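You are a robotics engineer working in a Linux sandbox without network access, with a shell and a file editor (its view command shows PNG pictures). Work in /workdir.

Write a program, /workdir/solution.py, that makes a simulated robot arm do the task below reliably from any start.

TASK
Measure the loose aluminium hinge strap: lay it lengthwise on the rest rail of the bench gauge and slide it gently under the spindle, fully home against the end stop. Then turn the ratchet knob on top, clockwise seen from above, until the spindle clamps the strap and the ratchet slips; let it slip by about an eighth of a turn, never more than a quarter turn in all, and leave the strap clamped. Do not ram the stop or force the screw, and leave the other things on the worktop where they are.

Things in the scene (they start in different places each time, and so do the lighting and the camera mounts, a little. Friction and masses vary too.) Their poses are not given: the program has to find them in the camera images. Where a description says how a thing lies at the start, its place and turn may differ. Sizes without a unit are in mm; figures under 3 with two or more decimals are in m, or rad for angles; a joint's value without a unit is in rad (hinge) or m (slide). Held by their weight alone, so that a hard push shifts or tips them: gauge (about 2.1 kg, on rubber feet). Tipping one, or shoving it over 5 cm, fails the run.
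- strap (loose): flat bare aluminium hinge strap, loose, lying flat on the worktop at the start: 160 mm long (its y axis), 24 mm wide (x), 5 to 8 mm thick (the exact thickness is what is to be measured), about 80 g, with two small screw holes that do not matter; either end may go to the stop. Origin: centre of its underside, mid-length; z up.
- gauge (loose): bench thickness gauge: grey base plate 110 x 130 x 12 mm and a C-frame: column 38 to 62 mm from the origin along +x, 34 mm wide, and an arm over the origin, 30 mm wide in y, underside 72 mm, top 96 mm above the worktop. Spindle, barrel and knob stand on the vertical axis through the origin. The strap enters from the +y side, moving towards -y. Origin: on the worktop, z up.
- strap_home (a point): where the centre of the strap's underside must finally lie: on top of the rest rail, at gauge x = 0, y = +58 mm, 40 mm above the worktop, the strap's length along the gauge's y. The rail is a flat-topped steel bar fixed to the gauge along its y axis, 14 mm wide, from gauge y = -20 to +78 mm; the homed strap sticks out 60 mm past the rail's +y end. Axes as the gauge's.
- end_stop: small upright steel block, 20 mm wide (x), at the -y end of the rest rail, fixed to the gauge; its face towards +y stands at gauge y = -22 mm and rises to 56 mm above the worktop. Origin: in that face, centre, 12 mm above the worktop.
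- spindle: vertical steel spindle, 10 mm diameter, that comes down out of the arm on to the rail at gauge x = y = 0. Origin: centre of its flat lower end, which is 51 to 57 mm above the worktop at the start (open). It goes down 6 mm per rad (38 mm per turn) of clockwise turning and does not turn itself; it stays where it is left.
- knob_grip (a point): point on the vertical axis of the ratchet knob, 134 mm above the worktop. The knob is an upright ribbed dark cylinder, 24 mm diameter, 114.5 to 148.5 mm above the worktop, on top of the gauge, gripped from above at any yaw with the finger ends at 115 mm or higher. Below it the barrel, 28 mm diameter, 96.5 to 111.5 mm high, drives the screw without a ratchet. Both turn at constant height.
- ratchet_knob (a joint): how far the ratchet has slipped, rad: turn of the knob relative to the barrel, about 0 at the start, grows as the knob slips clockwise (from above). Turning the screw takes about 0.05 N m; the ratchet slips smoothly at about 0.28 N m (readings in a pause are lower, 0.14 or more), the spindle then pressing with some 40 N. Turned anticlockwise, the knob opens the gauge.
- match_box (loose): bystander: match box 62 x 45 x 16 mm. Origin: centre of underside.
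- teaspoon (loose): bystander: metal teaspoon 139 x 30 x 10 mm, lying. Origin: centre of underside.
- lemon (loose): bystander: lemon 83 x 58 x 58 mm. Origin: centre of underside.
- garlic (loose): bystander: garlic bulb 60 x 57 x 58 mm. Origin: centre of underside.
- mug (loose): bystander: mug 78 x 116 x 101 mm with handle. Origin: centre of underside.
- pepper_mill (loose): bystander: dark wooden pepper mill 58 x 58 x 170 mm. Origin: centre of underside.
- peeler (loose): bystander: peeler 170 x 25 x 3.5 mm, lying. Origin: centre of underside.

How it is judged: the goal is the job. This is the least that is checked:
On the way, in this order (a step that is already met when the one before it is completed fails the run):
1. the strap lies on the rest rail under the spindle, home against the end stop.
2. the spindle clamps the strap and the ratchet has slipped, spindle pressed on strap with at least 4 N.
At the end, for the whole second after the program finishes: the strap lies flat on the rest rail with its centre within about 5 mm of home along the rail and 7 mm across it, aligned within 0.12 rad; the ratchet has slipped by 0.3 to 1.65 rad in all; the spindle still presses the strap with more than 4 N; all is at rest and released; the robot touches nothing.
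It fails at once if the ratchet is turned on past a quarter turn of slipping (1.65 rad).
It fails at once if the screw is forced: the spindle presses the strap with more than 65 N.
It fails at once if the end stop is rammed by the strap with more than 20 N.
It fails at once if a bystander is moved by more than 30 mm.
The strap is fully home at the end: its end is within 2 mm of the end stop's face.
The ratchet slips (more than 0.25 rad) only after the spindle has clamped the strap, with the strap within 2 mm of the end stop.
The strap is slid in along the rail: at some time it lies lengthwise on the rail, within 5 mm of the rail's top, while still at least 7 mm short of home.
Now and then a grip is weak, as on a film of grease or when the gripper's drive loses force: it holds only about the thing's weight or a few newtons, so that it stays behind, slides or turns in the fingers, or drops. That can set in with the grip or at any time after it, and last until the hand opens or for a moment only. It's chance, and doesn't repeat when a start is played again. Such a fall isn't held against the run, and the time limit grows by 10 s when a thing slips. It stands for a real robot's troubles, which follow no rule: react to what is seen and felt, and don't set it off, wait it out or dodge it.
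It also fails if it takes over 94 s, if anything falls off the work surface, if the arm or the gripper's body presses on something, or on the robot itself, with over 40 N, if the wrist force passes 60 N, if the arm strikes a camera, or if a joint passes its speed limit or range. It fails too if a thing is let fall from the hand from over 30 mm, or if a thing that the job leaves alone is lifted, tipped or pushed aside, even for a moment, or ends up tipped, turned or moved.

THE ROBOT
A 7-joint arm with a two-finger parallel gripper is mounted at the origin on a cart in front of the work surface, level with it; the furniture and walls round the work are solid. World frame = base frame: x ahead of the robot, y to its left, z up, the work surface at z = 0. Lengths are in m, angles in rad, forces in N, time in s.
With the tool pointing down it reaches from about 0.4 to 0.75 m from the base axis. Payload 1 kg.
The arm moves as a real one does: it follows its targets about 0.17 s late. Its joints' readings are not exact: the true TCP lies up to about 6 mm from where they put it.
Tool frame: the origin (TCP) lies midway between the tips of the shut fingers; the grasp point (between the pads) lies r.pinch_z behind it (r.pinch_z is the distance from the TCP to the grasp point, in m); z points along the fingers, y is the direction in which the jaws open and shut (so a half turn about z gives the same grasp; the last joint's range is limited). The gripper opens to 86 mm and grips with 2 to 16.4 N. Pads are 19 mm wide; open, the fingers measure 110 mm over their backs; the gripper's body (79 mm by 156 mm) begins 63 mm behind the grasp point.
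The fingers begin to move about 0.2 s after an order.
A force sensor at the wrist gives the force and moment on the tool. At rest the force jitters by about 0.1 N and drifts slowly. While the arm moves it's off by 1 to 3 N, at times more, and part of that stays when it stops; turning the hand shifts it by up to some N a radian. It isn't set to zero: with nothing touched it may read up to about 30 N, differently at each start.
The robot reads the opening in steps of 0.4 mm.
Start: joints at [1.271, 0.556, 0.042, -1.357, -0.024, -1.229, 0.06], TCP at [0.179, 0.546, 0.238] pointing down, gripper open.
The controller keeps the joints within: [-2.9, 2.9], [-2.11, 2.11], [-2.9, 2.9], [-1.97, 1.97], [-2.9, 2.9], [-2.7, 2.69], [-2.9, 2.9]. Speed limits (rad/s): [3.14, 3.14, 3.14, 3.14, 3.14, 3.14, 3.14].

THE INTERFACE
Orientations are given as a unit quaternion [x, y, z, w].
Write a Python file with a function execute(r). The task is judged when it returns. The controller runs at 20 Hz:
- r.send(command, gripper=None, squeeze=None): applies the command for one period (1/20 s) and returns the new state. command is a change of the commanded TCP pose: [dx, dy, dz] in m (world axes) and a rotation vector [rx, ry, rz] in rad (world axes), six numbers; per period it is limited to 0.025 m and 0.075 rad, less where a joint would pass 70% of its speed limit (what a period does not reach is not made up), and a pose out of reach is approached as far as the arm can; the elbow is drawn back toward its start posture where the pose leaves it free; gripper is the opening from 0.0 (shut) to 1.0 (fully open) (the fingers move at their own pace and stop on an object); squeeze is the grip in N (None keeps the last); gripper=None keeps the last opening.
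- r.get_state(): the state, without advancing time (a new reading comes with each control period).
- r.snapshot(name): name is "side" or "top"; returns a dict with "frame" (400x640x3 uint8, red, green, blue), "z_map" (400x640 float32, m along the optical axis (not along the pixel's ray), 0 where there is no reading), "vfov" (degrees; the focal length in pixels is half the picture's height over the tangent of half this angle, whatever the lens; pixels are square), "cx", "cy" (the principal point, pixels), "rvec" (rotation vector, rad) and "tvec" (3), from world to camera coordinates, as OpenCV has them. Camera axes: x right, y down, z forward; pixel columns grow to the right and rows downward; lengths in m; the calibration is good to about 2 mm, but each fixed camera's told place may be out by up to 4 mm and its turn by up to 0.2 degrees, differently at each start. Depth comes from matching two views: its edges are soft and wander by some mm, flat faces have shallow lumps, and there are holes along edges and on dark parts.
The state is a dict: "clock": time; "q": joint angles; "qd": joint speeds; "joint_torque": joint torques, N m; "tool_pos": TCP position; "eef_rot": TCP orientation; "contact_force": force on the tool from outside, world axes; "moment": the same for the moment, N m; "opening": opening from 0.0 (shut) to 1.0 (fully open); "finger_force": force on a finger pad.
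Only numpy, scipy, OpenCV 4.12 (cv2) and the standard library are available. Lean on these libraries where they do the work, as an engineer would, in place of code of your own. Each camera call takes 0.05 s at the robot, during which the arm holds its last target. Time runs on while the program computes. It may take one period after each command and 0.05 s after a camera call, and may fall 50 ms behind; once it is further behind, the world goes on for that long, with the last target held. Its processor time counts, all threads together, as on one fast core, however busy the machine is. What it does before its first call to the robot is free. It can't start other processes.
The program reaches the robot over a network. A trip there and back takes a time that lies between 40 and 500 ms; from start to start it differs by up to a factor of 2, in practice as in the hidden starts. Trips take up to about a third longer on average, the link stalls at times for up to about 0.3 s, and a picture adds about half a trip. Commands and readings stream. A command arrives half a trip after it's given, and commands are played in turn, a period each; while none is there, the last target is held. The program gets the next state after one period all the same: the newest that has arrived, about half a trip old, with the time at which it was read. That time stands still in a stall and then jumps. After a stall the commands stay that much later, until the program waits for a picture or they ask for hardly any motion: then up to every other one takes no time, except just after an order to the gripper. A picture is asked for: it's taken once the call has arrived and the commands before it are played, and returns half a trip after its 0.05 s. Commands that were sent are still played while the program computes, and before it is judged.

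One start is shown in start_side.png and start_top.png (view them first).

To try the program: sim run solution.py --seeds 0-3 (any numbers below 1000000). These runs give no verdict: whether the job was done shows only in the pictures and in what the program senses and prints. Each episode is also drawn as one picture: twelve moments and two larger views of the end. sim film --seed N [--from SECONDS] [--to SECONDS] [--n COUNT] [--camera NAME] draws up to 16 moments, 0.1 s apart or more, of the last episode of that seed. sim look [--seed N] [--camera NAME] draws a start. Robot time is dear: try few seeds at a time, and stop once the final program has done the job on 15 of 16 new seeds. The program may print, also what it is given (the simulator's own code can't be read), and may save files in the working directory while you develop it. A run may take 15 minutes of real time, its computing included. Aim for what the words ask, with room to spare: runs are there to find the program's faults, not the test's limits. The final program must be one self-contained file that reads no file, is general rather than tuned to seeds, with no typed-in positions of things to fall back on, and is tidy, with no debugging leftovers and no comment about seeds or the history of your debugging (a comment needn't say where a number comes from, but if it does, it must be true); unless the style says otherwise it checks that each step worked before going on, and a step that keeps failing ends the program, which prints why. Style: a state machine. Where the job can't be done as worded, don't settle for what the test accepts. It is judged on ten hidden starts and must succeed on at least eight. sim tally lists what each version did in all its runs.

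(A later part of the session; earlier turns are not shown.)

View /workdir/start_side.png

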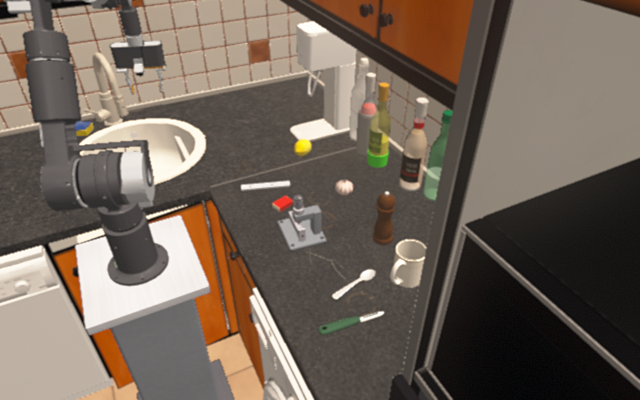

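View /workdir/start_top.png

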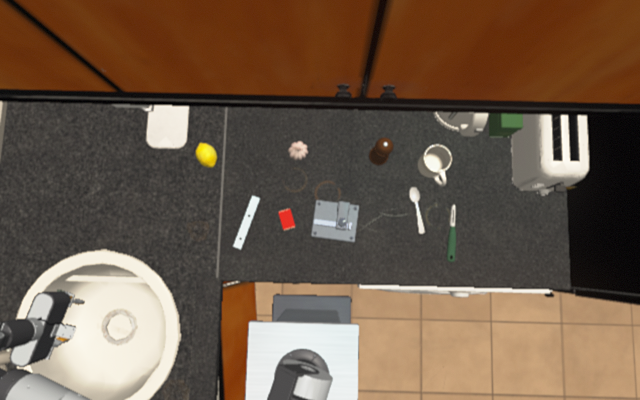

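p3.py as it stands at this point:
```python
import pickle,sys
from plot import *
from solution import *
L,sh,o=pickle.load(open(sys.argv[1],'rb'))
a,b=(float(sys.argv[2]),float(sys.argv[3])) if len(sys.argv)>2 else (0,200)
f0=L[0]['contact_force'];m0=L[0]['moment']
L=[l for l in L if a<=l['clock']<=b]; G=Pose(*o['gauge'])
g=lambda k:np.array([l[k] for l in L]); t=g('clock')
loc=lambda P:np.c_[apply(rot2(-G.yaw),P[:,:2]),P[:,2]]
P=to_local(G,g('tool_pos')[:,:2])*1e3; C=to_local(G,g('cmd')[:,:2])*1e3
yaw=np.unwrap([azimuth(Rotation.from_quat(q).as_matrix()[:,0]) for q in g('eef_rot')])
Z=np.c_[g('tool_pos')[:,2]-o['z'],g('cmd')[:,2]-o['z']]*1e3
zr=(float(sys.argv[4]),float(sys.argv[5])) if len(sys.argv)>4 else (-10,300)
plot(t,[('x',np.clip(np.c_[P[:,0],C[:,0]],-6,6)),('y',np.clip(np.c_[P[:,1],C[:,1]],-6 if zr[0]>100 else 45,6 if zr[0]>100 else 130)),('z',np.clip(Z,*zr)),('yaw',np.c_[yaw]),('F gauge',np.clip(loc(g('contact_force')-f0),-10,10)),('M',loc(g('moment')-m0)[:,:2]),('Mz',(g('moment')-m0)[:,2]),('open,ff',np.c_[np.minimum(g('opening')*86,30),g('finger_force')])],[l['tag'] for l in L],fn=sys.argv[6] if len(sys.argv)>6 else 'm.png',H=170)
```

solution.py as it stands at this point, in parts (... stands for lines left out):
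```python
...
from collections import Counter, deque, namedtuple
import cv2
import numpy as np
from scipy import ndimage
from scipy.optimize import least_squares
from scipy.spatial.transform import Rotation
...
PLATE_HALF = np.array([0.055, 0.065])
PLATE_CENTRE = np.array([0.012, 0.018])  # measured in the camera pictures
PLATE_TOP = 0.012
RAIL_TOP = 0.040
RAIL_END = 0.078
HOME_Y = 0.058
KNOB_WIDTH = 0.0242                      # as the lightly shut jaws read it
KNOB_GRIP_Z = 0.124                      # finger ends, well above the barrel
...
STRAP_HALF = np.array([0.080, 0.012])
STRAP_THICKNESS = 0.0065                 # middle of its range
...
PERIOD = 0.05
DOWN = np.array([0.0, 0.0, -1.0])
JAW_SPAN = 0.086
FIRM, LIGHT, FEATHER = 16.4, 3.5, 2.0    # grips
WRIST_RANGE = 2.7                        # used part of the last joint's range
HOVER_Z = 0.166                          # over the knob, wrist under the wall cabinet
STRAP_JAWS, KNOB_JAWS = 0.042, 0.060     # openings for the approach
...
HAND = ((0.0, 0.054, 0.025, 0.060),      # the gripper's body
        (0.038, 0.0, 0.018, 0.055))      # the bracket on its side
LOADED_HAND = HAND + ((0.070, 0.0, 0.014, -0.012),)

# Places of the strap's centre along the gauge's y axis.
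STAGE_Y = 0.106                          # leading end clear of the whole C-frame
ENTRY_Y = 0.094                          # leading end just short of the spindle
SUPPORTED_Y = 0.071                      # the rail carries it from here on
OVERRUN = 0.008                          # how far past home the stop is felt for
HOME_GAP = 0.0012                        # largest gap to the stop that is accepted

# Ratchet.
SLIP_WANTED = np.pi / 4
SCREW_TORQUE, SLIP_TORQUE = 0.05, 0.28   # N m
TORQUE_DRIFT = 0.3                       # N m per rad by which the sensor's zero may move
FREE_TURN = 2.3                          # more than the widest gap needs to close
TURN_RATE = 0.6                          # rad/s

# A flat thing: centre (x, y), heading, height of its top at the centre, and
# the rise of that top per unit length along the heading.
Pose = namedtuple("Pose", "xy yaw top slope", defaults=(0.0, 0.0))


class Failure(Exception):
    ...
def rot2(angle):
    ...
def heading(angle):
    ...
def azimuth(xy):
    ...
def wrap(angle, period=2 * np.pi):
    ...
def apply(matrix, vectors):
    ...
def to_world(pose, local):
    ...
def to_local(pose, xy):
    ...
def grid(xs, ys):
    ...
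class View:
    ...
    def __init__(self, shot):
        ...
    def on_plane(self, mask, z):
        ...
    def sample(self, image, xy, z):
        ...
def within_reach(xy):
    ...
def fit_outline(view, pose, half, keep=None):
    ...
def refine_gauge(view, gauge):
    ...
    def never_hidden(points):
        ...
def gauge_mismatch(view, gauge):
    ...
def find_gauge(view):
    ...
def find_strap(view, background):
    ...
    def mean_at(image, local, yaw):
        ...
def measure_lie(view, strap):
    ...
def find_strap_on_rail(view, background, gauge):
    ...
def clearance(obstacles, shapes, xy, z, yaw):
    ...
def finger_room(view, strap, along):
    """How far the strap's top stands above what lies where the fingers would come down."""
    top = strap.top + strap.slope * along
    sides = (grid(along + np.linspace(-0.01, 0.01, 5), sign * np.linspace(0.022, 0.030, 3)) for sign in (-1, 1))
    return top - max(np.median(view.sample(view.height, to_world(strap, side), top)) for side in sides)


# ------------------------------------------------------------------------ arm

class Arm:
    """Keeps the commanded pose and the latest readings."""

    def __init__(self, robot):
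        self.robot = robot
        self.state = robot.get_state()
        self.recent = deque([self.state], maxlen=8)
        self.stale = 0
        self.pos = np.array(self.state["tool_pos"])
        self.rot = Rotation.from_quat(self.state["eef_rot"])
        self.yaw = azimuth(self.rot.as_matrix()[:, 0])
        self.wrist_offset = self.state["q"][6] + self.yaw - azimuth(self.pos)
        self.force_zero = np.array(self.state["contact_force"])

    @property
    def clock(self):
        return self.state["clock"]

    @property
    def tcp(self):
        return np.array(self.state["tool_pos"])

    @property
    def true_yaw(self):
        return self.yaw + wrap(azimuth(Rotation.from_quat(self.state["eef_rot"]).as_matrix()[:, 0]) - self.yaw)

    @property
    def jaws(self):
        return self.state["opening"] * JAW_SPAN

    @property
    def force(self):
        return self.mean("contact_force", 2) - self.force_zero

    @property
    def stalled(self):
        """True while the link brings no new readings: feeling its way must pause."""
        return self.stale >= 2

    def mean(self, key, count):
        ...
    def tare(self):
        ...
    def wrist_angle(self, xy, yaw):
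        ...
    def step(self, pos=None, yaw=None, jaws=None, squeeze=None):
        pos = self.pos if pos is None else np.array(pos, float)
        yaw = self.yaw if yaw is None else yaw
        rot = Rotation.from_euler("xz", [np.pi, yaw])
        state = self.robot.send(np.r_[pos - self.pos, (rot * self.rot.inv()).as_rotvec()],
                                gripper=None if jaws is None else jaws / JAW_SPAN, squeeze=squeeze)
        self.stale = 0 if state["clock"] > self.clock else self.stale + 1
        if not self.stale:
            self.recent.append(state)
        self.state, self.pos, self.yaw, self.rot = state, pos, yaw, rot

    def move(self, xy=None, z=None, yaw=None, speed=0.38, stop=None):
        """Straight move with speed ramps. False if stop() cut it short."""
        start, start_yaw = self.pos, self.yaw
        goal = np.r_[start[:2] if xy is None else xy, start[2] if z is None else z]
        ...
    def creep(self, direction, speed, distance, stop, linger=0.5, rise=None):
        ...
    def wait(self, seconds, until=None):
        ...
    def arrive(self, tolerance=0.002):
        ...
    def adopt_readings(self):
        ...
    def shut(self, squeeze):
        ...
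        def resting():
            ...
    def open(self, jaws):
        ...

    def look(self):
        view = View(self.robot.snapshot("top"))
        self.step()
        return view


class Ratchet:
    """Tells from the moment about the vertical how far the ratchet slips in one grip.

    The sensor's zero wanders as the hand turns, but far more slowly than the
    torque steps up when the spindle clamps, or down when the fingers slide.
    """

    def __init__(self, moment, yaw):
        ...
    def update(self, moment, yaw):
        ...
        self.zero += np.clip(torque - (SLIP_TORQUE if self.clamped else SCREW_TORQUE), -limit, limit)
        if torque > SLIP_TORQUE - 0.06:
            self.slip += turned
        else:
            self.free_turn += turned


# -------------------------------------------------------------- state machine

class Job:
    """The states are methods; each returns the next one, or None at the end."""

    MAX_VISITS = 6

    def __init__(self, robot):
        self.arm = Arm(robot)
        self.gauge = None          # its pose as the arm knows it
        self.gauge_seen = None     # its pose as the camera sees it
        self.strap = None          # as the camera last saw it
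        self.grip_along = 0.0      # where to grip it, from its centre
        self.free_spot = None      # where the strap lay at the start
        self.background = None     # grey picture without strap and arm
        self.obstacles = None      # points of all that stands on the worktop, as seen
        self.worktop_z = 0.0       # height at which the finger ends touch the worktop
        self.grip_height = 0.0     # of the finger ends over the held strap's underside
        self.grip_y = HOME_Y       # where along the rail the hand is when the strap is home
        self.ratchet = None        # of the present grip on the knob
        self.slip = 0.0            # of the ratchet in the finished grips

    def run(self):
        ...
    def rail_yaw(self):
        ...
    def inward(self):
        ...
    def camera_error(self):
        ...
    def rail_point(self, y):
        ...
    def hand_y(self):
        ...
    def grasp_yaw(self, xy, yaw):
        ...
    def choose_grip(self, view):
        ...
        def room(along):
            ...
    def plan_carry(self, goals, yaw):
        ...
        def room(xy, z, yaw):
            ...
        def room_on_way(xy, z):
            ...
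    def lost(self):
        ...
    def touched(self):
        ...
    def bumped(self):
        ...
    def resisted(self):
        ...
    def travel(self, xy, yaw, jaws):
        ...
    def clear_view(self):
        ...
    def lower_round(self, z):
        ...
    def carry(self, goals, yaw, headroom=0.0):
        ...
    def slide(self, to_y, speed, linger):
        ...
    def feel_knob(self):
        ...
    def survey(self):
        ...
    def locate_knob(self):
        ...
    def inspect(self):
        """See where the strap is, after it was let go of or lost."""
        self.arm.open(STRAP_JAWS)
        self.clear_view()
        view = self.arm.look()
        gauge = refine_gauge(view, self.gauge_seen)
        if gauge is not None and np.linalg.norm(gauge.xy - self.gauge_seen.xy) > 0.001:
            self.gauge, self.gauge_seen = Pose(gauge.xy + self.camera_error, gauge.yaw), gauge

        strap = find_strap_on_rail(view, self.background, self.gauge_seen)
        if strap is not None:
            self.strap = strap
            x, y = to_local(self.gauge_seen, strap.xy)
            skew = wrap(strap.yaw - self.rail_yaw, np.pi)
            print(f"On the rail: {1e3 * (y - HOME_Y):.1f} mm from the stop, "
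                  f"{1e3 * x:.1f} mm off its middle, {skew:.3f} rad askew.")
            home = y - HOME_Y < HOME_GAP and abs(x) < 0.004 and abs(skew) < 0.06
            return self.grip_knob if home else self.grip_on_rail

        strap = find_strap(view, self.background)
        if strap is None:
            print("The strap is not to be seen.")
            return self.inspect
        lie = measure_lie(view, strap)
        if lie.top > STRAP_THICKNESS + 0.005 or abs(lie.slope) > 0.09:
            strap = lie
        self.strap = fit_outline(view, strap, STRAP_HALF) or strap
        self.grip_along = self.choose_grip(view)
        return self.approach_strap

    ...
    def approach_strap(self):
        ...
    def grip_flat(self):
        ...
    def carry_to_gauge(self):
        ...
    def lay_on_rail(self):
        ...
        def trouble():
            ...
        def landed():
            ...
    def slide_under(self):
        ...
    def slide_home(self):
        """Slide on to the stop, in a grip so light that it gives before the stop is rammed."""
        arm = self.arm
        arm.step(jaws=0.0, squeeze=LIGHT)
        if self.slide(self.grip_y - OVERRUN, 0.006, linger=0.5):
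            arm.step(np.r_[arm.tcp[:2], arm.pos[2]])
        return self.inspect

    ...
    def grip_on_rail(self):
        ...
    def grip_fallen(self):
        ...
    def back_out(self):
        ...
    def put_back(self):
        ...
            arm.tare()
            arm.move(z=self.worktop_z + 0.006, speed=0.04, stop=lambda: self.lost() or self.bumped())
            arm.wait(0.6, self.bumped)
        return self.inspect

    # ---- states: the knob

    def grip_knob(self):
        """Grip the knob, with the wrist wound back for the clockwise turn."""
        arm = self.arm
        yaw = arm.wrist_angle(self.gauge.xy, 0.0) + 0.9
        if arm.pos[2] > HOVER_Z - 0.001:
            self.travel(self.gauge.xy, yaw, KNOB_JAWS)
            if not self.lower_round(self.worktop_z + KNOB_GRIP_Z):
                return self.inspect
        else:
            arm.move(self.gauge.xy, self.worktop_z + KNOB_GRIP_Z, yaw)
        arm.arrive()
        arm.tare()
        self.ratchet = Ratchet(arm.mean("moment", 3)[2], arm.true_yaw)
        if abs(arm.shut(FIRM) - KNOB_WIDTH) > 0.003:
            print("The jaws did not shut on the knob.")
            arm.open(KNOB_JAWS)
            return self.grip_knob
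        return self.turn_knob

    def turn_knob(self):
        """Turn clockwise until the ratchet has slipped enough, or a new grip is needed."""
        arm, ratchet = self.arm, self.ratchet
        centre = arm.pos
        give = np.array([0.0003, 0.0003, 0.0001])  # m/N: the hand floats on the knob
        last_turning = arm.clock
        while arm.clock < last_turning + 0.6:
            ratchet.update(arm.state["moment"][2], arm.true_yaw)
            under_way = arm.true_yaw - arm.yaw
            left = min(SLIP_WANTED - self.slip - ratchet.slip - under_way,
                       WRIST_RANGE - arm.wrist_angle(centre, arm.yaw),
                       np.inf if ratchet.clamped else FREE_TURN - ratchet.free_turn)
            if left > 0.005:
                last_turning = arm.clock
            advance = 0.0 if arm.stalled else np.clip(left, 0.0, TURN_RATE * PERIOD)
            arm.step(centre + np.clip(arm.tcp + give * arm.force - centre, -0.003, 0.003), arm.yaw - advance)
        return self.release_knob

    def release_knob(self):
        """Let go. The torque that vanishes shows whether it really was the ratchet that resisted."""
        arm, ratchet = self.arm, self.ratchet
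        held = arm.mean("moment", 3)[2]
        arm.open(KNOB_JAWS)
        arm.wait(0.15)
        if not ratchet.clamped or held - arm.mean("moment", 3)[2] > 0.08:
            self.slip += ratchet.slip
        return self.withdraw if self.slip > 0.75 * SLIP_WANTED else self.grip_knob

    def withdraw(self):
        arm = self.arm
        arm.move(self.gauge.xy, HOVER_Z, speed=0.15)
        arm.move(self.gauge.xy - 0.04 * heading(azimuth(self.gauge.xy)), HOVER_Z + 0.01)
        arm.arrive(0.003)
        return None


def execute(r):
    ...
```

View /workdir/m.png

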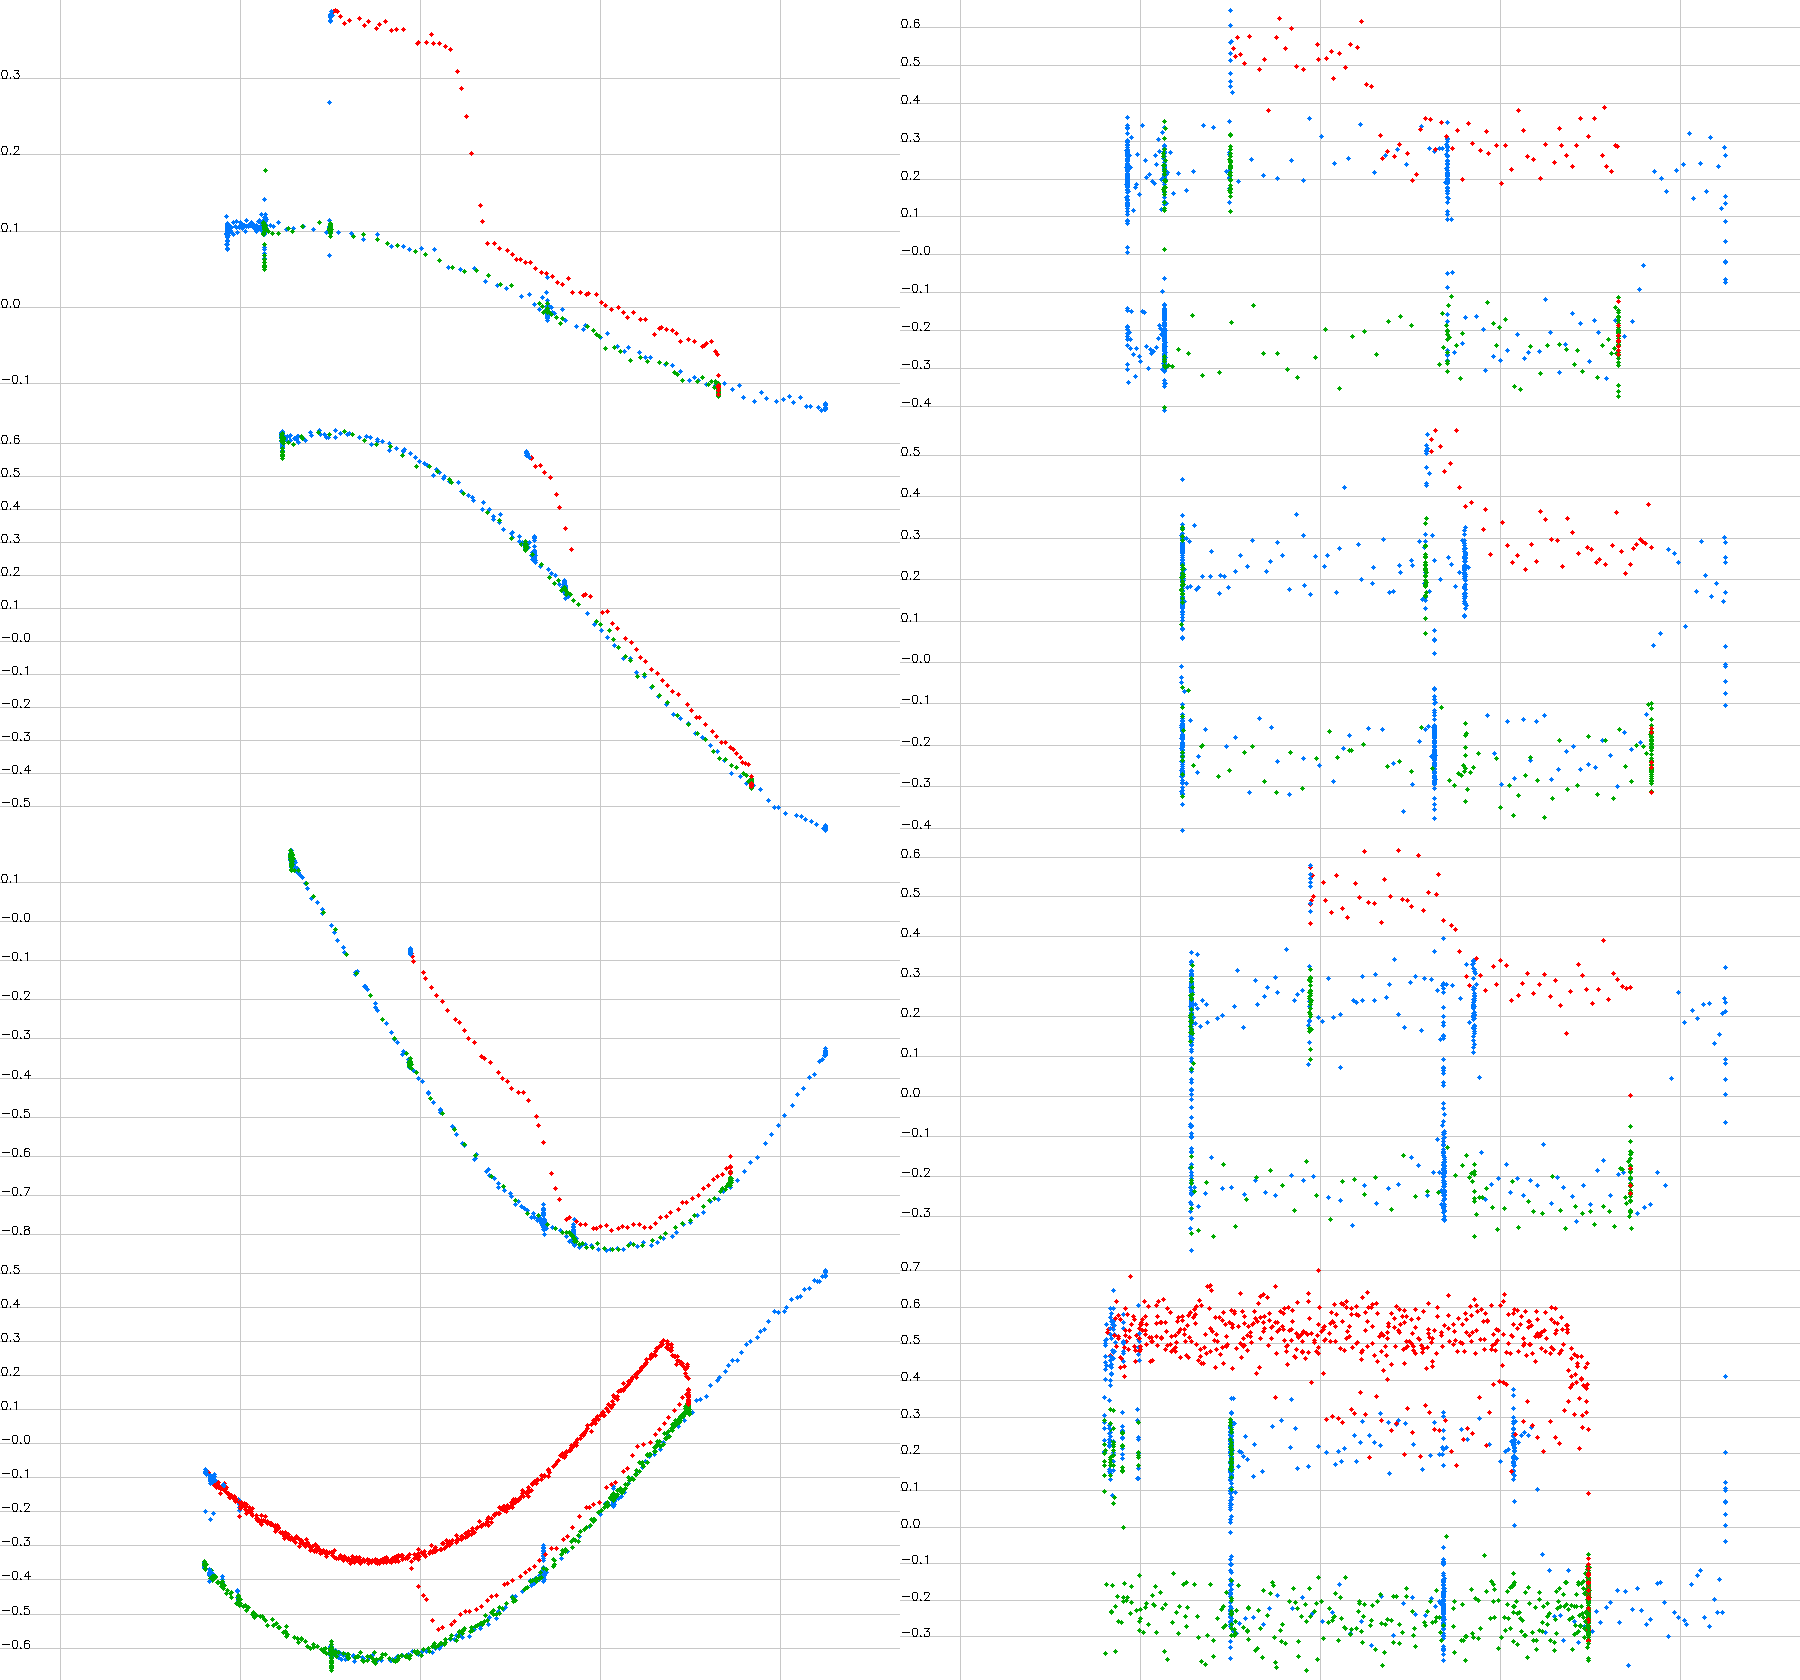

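```bash
cd /workdir; cat > t3.py <<'E'
from solution import *
import pickle,sys
np.set_printoptions(precision=2,suppress=True)
for fn in sys.argv[1:]:
    L,sh,o=pickle.load(open(fn,'rb')); v0=View(sh[0][1]); v=View(sh[1][1]); G=find_gauge(v0); G1=refine_gauge(v,G)
    sft=[cv2.phaseCorrelate(v0.grey[a].copy(),v.grey[a].copy())[0] for a in (np.s_[110:270,410:600],np.s_[300:390,360:600])]
    s=find_strap_on_rail(v,v0.grey,G)
    GA=Pose(*o['gauge']); y=min(to_local(GA,l['tool_pos'][:2])[1] for l in L if l['tag']=='slide_home')
    print(fn,(v.eye-v0.eye)*1e3,'plate shift',to_local(G,G1.xy)*1e3,round(G1.yaw-G.yaw,4),np.array(sft).ravel(),v0.worktop_grey,v.worktop_grey,'strap',(to_local(G,s.xy)-[0,.058])*1e3,(to_local(G1,s.xy)-[0,.058])*1e3,'hand y %.1f'%(y*1e3))
E
python3 t3.py data/r_*.pkl; python3 p3.py data/r_47081.pkl 12 28 36 50 m2.png
```

View /workdir/m2.png

```text
data/r_47081.pkl [0. 0. 0.] plate shift [ 0.04 -0.  ] 0.0009 [ 0.01 -0.    0.07 -0.02] 59.0 61.0 strap [-1.29  0.37] [-1.28  0.37] hand y 58.4
data/r_54744.pkl [0. 0. 0.] plate shift [-0.01  0.01] -0.0001 [ 0.02 -0.03 -0.02 -0.01] 60.0 60.0 strap [-0.35 -0.4 ] [-0.34 -0.4 ] hand y 56.6
data/r_56373.pkl [0. 0. 0.] plate shift [0.03 0.01] -0.0002 [-0.   -0.01 -0.02  0.02] 57.0 58.0 strap [ 0.51 -1.12] [ 0.47 -1.13] hand y 58.1
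data/r_56616.pkl [0. 0. 0.] plate shift [ 0.01 -0.01] 0.0003 [ 0.04  0.02 -0.   -0.04] 64.0 64.0 strap [0.57 0.01] [0.58 0.03] hand y 54.6
data/r_86111.pkl [0. 0. 0.] plate shift [-0.01 -0.05] 0.0003 [ 0.02  0.03 -0.02 -0.01] 55.0 55.0 strap [-0.64 -0.21] [-0.61 -0.17] hand y 59.6
```

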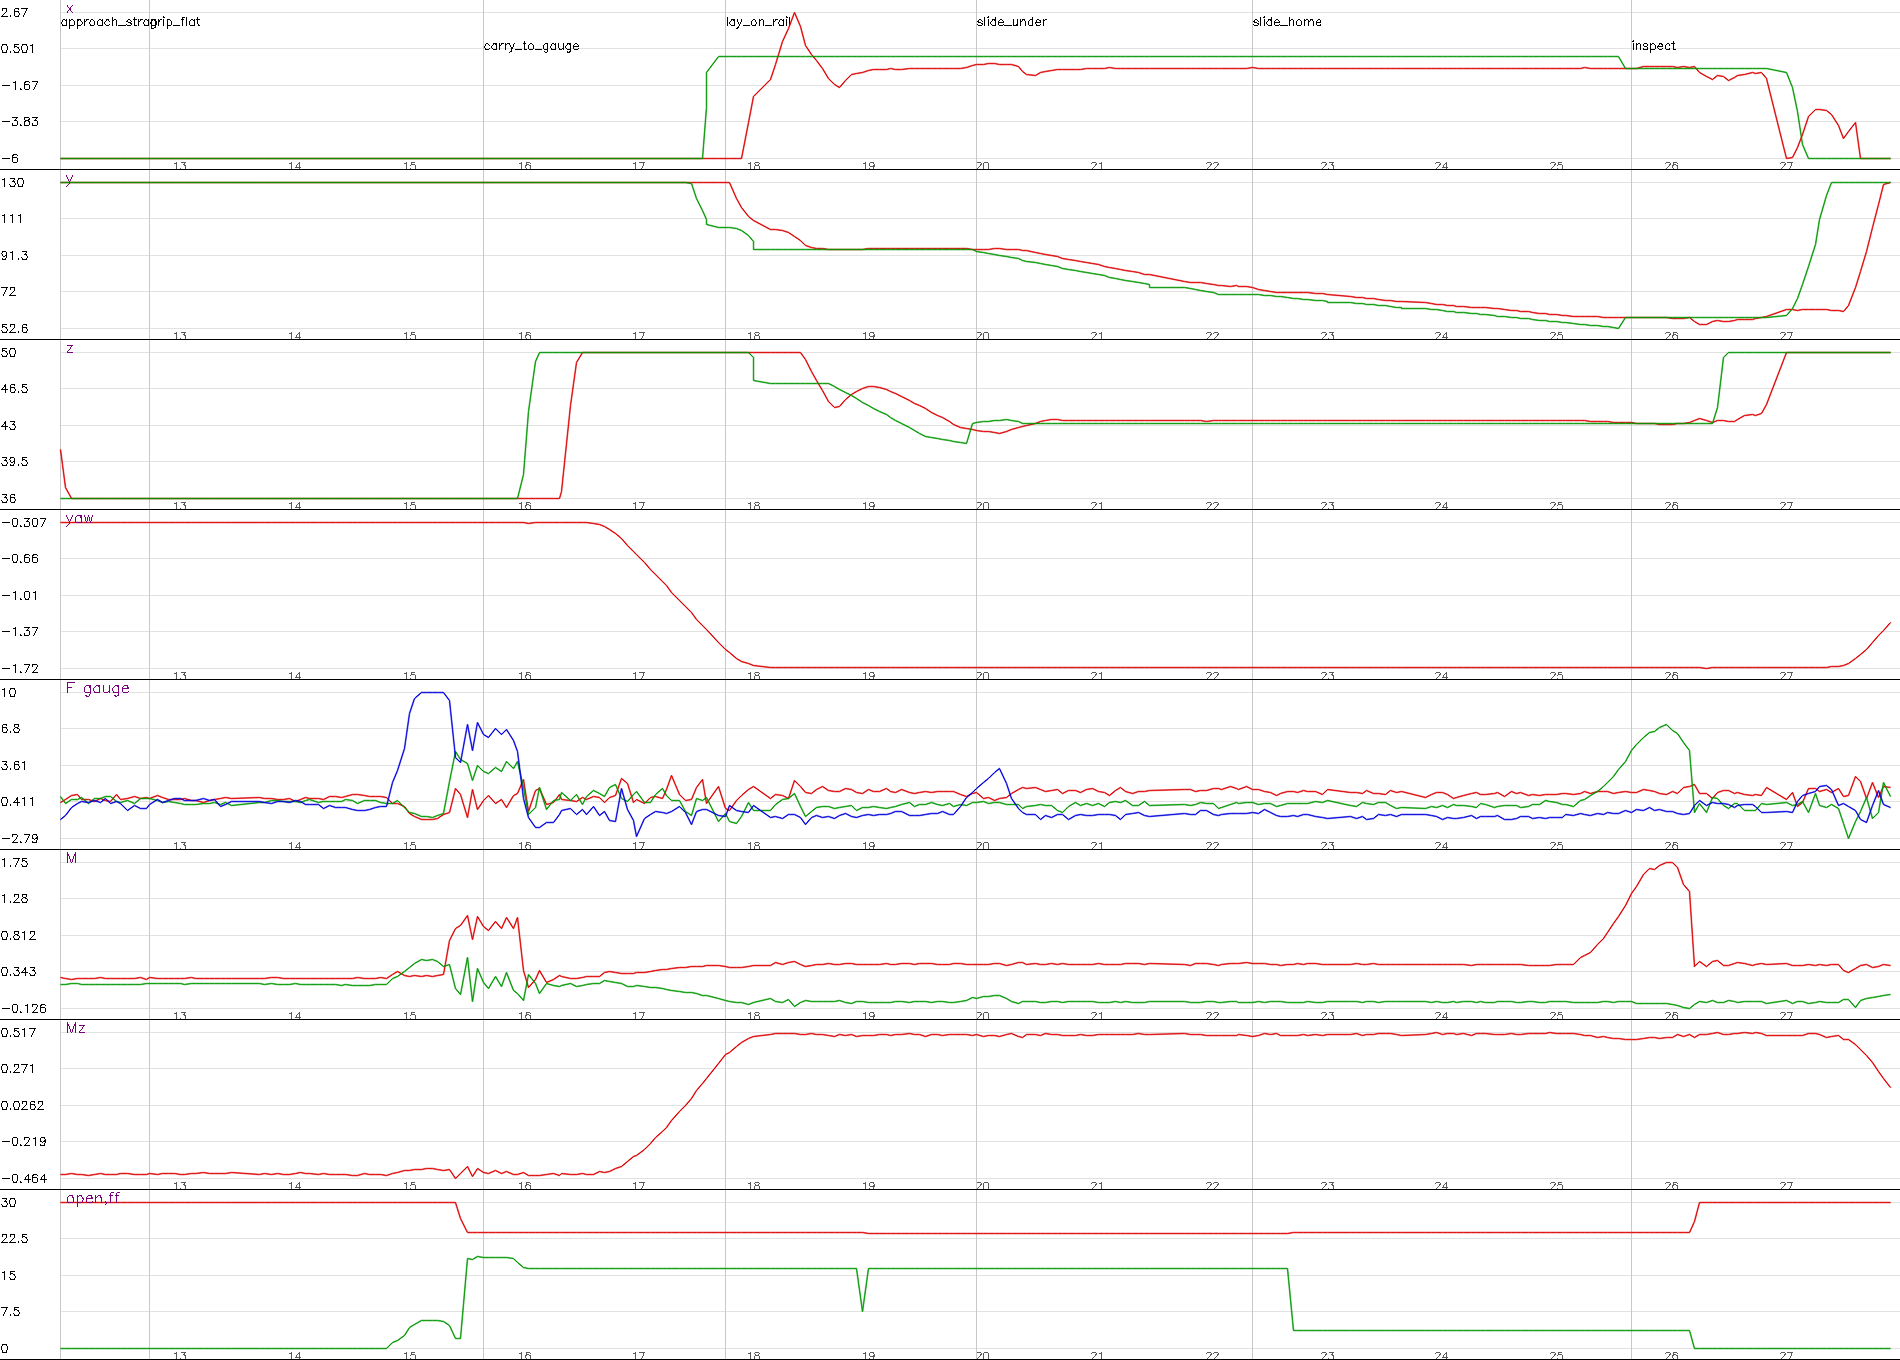

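```bash
cd /workdir; python3 - <<'E'
s=open('solution.py').read()
def rep(a,b):
    global s
    assert s.count(a)==1,(s.count(a),a); s=s.replace(a,b)
rep("""SCREW_TORQUE, SLIP_TORQUE = 0.05, 0.28   # N m
TORQUE_DRIFT = 0.3                       # N m per rad by which the sensor's zero may move
FREE_TURN = 2.3                          # more than the widest gap needs to close
""","""CLAMP_TORQUE = 0.19                      # N m, between turning (0.05) and slipping (0.28)
WIND_UP = 0.06                           # turn from that torque until the slipping begins
FREE_TURN = 2.3                          # more than the widest gap needs to close
FULL_TURN = 3.1                          # enough for that and the slip in one grip
""")
rep("HOME_GAP = 0.0012                        # largest gap to the stop that is accepted","HOME_GAP = 0.0015                        # largest gap seen at the stop, once that was felt")
a=s.index("class Ratchet:"); b=s.index("# -------------------------------------------------------------- state machine")
s=s[:a]+'''class SensorZero:
    """The wrist sensor's reading with the hand free, as a function of the hand's yaw.

    It swings by several times the ratchet's torque as the hand turns, but repeatably.
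    """

    def __init__(self, free_readings, low, high):
        readings = np.array(free_readings)
        readings = readings[(readings[:, 0] > low - 0.2) & (readings[:, 0] < high + 0.2)]
        bins = np.rint(readings[:, 0] / 0.05)
        table = np.array([np.median(readings[bins == b], axis=0) for b in np.unique(bins)])
        self.curves = [np.polynomial.Polynomial.fit(table[:, 0], table[:, column], degree)
                       for column, degree in ((1, 4), (2, 4), (3, 4), (4, 7))]

    def __call__(self, yaw):
        return np.array([curve(yaw) for curve in self.curves])


'''+s[b:]
rep("""        self.force_zero = np.array(self.state["contact_force"])
""","""        self.force_zero = np.array(self.state["contact_force"])
        self.free_readings = []  # yaw and wrench whenever the fingers touched nothing
""")
rep("""    @property
    def stalled(self):""","""    @property
    def wrench(self):
        \"\"\"The force and the moment about the vertical, as read.\"\"\"
        return np.r_[self.state["contact_force"], self.state["moment"][2]]

    @property
    def stalled(self):""")
rep("""        if not self.stale:
            self.recent.append(state)
        self.state, self.pos, self.yaw, self.rot = state, pos, yaw, rot
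""","""        self.state, self.pos, self.yaw, self.rot = state, pos, yaw, rot
        if not self.stale:
            self.recent.append(state)
            if state["finger_force"] < 0.05:
                self.free_readings.append(np.r_[self.true_yaw, self.wrench])
""")
rep("""        self.ratchet = None        # of the present grip on the knob
        self.slip = 0.0            # of the ratchet in the finished grips
""","""        self.stop_felt = False     # in the last slide
        self.sensor_zero = None    # over the yaws at which the knob is turned
        self.slip = 0.0            # of the ratchet so far
""")
rep("""            home = y - HOME_Y < HOME_GAP and""","""            home = self.stop_felt and y - HOME_Y < HOME_GAP and""")
rep("""        if self.slide(self.grip_y - OVERRUN, 0.006, linger=0.5):
            arm.step""","""        self.stop_felt = self.slide(self.grip_y - OVERRUN, 0.006, linger=0.5) and not self.lost()
        if self.stop_felt:
            arm.step""")
rep("""        strap = find_strap(view, self.background)
        if strap is None:""","""        self.stop_felt = False
        strap = find_strap(view, self.background)
        if strap is None:""")
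a=s.index("    def grip_knob("); b=s.index("    def withdraw(")
s=s[:a]+'''    def grip_knob(self):
        """Grip the knob. Winding the empty hand back to here has shown the sensor's zero."""
        arm = self.arm
        yaw = min(self.rail_yaw + FULL_TURN, arm.wrist_angle(self.gauge.xy, 0.0) + WRIST_RANGE)
        if arm.pos[2] > HOVER_Z - 0.001:
            self.travel(self.gauge.xy, yaw, KNOB_JAWS)
            if not self.lower_round(self.worktop_z + KNOB_GRIP_Z):
                return self.inspect
        else:
            arm.move(self.gauge.xy, self.worktop_z + KNOB_GRIP_Z, yaw)
        arm.arrive()
        self.sensor_zero = SensorZero(arm.free_readings, self.rail_yaw, yaw)
        if abs(arm.shut(FIRM) - KNOB_WIDTH) > 0.003:
            print("The jaws did not shut on the knob.")
            arm.open(KNOB_JAWS)
            return self.grip_knob
        return self.turn_knob

    def turn_knob(self):
        """Turn clockwise until the ratchet has slipped enough, or a new grip is needed.

        Only the turn made against the ratchet's full torque counts as slip: with
        less, either the screw is still closing or the fingers slide on the knob.
        """
        arm = self.arm
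        centre, last_yaw, last_turning = arm.pos, arm.true_yaw, arm.clock
        give = np.array([0.0003, 0.0003, 0.0001])  # m/N: the hand floats on the knob
        free_turn, hard_turn = 0.0, -WIND_UP
        while arm.clock < last_turning + 0.6:
            yaw = arm.true_yaw
            load = arm.wrench - self.sensor_zero(yaw)
            if load[3] > CLAMP_TORQUE:
                hard_turn += last_yaw - yaw
            else:
                free_turn += last_yaw - yaw
            last_yaw = yaw
            under_way = yaw - arm.yaw
            left = min(SLIP_WANTED - self.slip - hard_turn - under_way, arm.yaw - self.rail_yaw,
                       np.inf if load[3] > CLAMP_TORQUE else FREE_TURN - free_turn)
            if left > 0.005:
                last_turning = arm.clock
            advance = 0.0 if arm.stalled else np.clip(left, 0.0, TURN_RATE * PERIOD)
            arm.step(centre + np.clip(arm.tcp + give * load[:3] - centre, -0.003, 0.003), arm.yaw - advance)
        self.slip += max(hard_turn, 0.0)
        arm.open(KNOB_JAWS)
        return self.withdraw if self.slip > 0.75 * SLIP_WANTED else self.grip_knob

'''+s[b:]
open('solution.py','w').write(s)
E
cat > p6.py <<'E'
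import pickle,sys
from solution import *
ims=[]
for fn in sys.argv[1:]:
    L,sh,o=pickle.load(open(fn,'rb')); 
    if not any(l['tag']=='turn_knob' for l in L): continue
    yaw=np.unwrap([azimuth(Rotation.from_quat(l['eef_rot']).as_matrix()[:,0]) for l in L]); i0=[l['tag'] for l in L].index('turn_knob')
    W=np.array([np.r_[l['contact_force'],l['moment'][2]] for l in L])
    Z=SensorZero([np.r_[yaw[i],W[i]] for i in range(i0) if L[i]['finger_force']<.05],o['gauge'][1]-np.pi/2,yaw[i0])
    im=np.full((240,480,3),255,'u1'); V=lambda y:int(200-y*450)
    for y in (0,.1,.2,.3): cv2.line(im,(0,V(y)),(480,V(y)),(200,)*3)
    for x in np.arange(0,3.2,.5): cv2.line(im,(int(10+x*140),0),(int(10+x*140),240),(200,)*3)
    sl=0;F=0;tq=[]
    for i in range(i0,len(L)):
        if L[i]['tag']!='turn_knob': continue
        w=W[i]-Z(yaw[i]); u=int(10+(yaw[i0]-yaw[i])*140); F=max(F,np.linalg.norm(w[:3]))
        cv2.circle(im,(u,V(L[i]['joint_torque'][6]-.23)),1,(255,150,0),-1); cv2.circle(im,(u,V(w[3])),2,(0,0,255),-1)
        if w[3]>.255: sl+=yaw[i-1]-yaw[i]
    cv2.putText(im,'%s slip %.2f F %.0f'%(fn[5:],sl,F),(5,20),0,.5,(0,0,0)); im[:,-1]=0; im[-1]=0; ims.append(im)
while len(ims)%4: ims.append(ims[0]*0)
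cv2.imwrite('m.png',np.vstack([np.hstack(ims[i:i+4]) for i in range(0,len(ims),4)]))
E
python3 p6.py data/r_*.pkl
```

View /workdir/m.png

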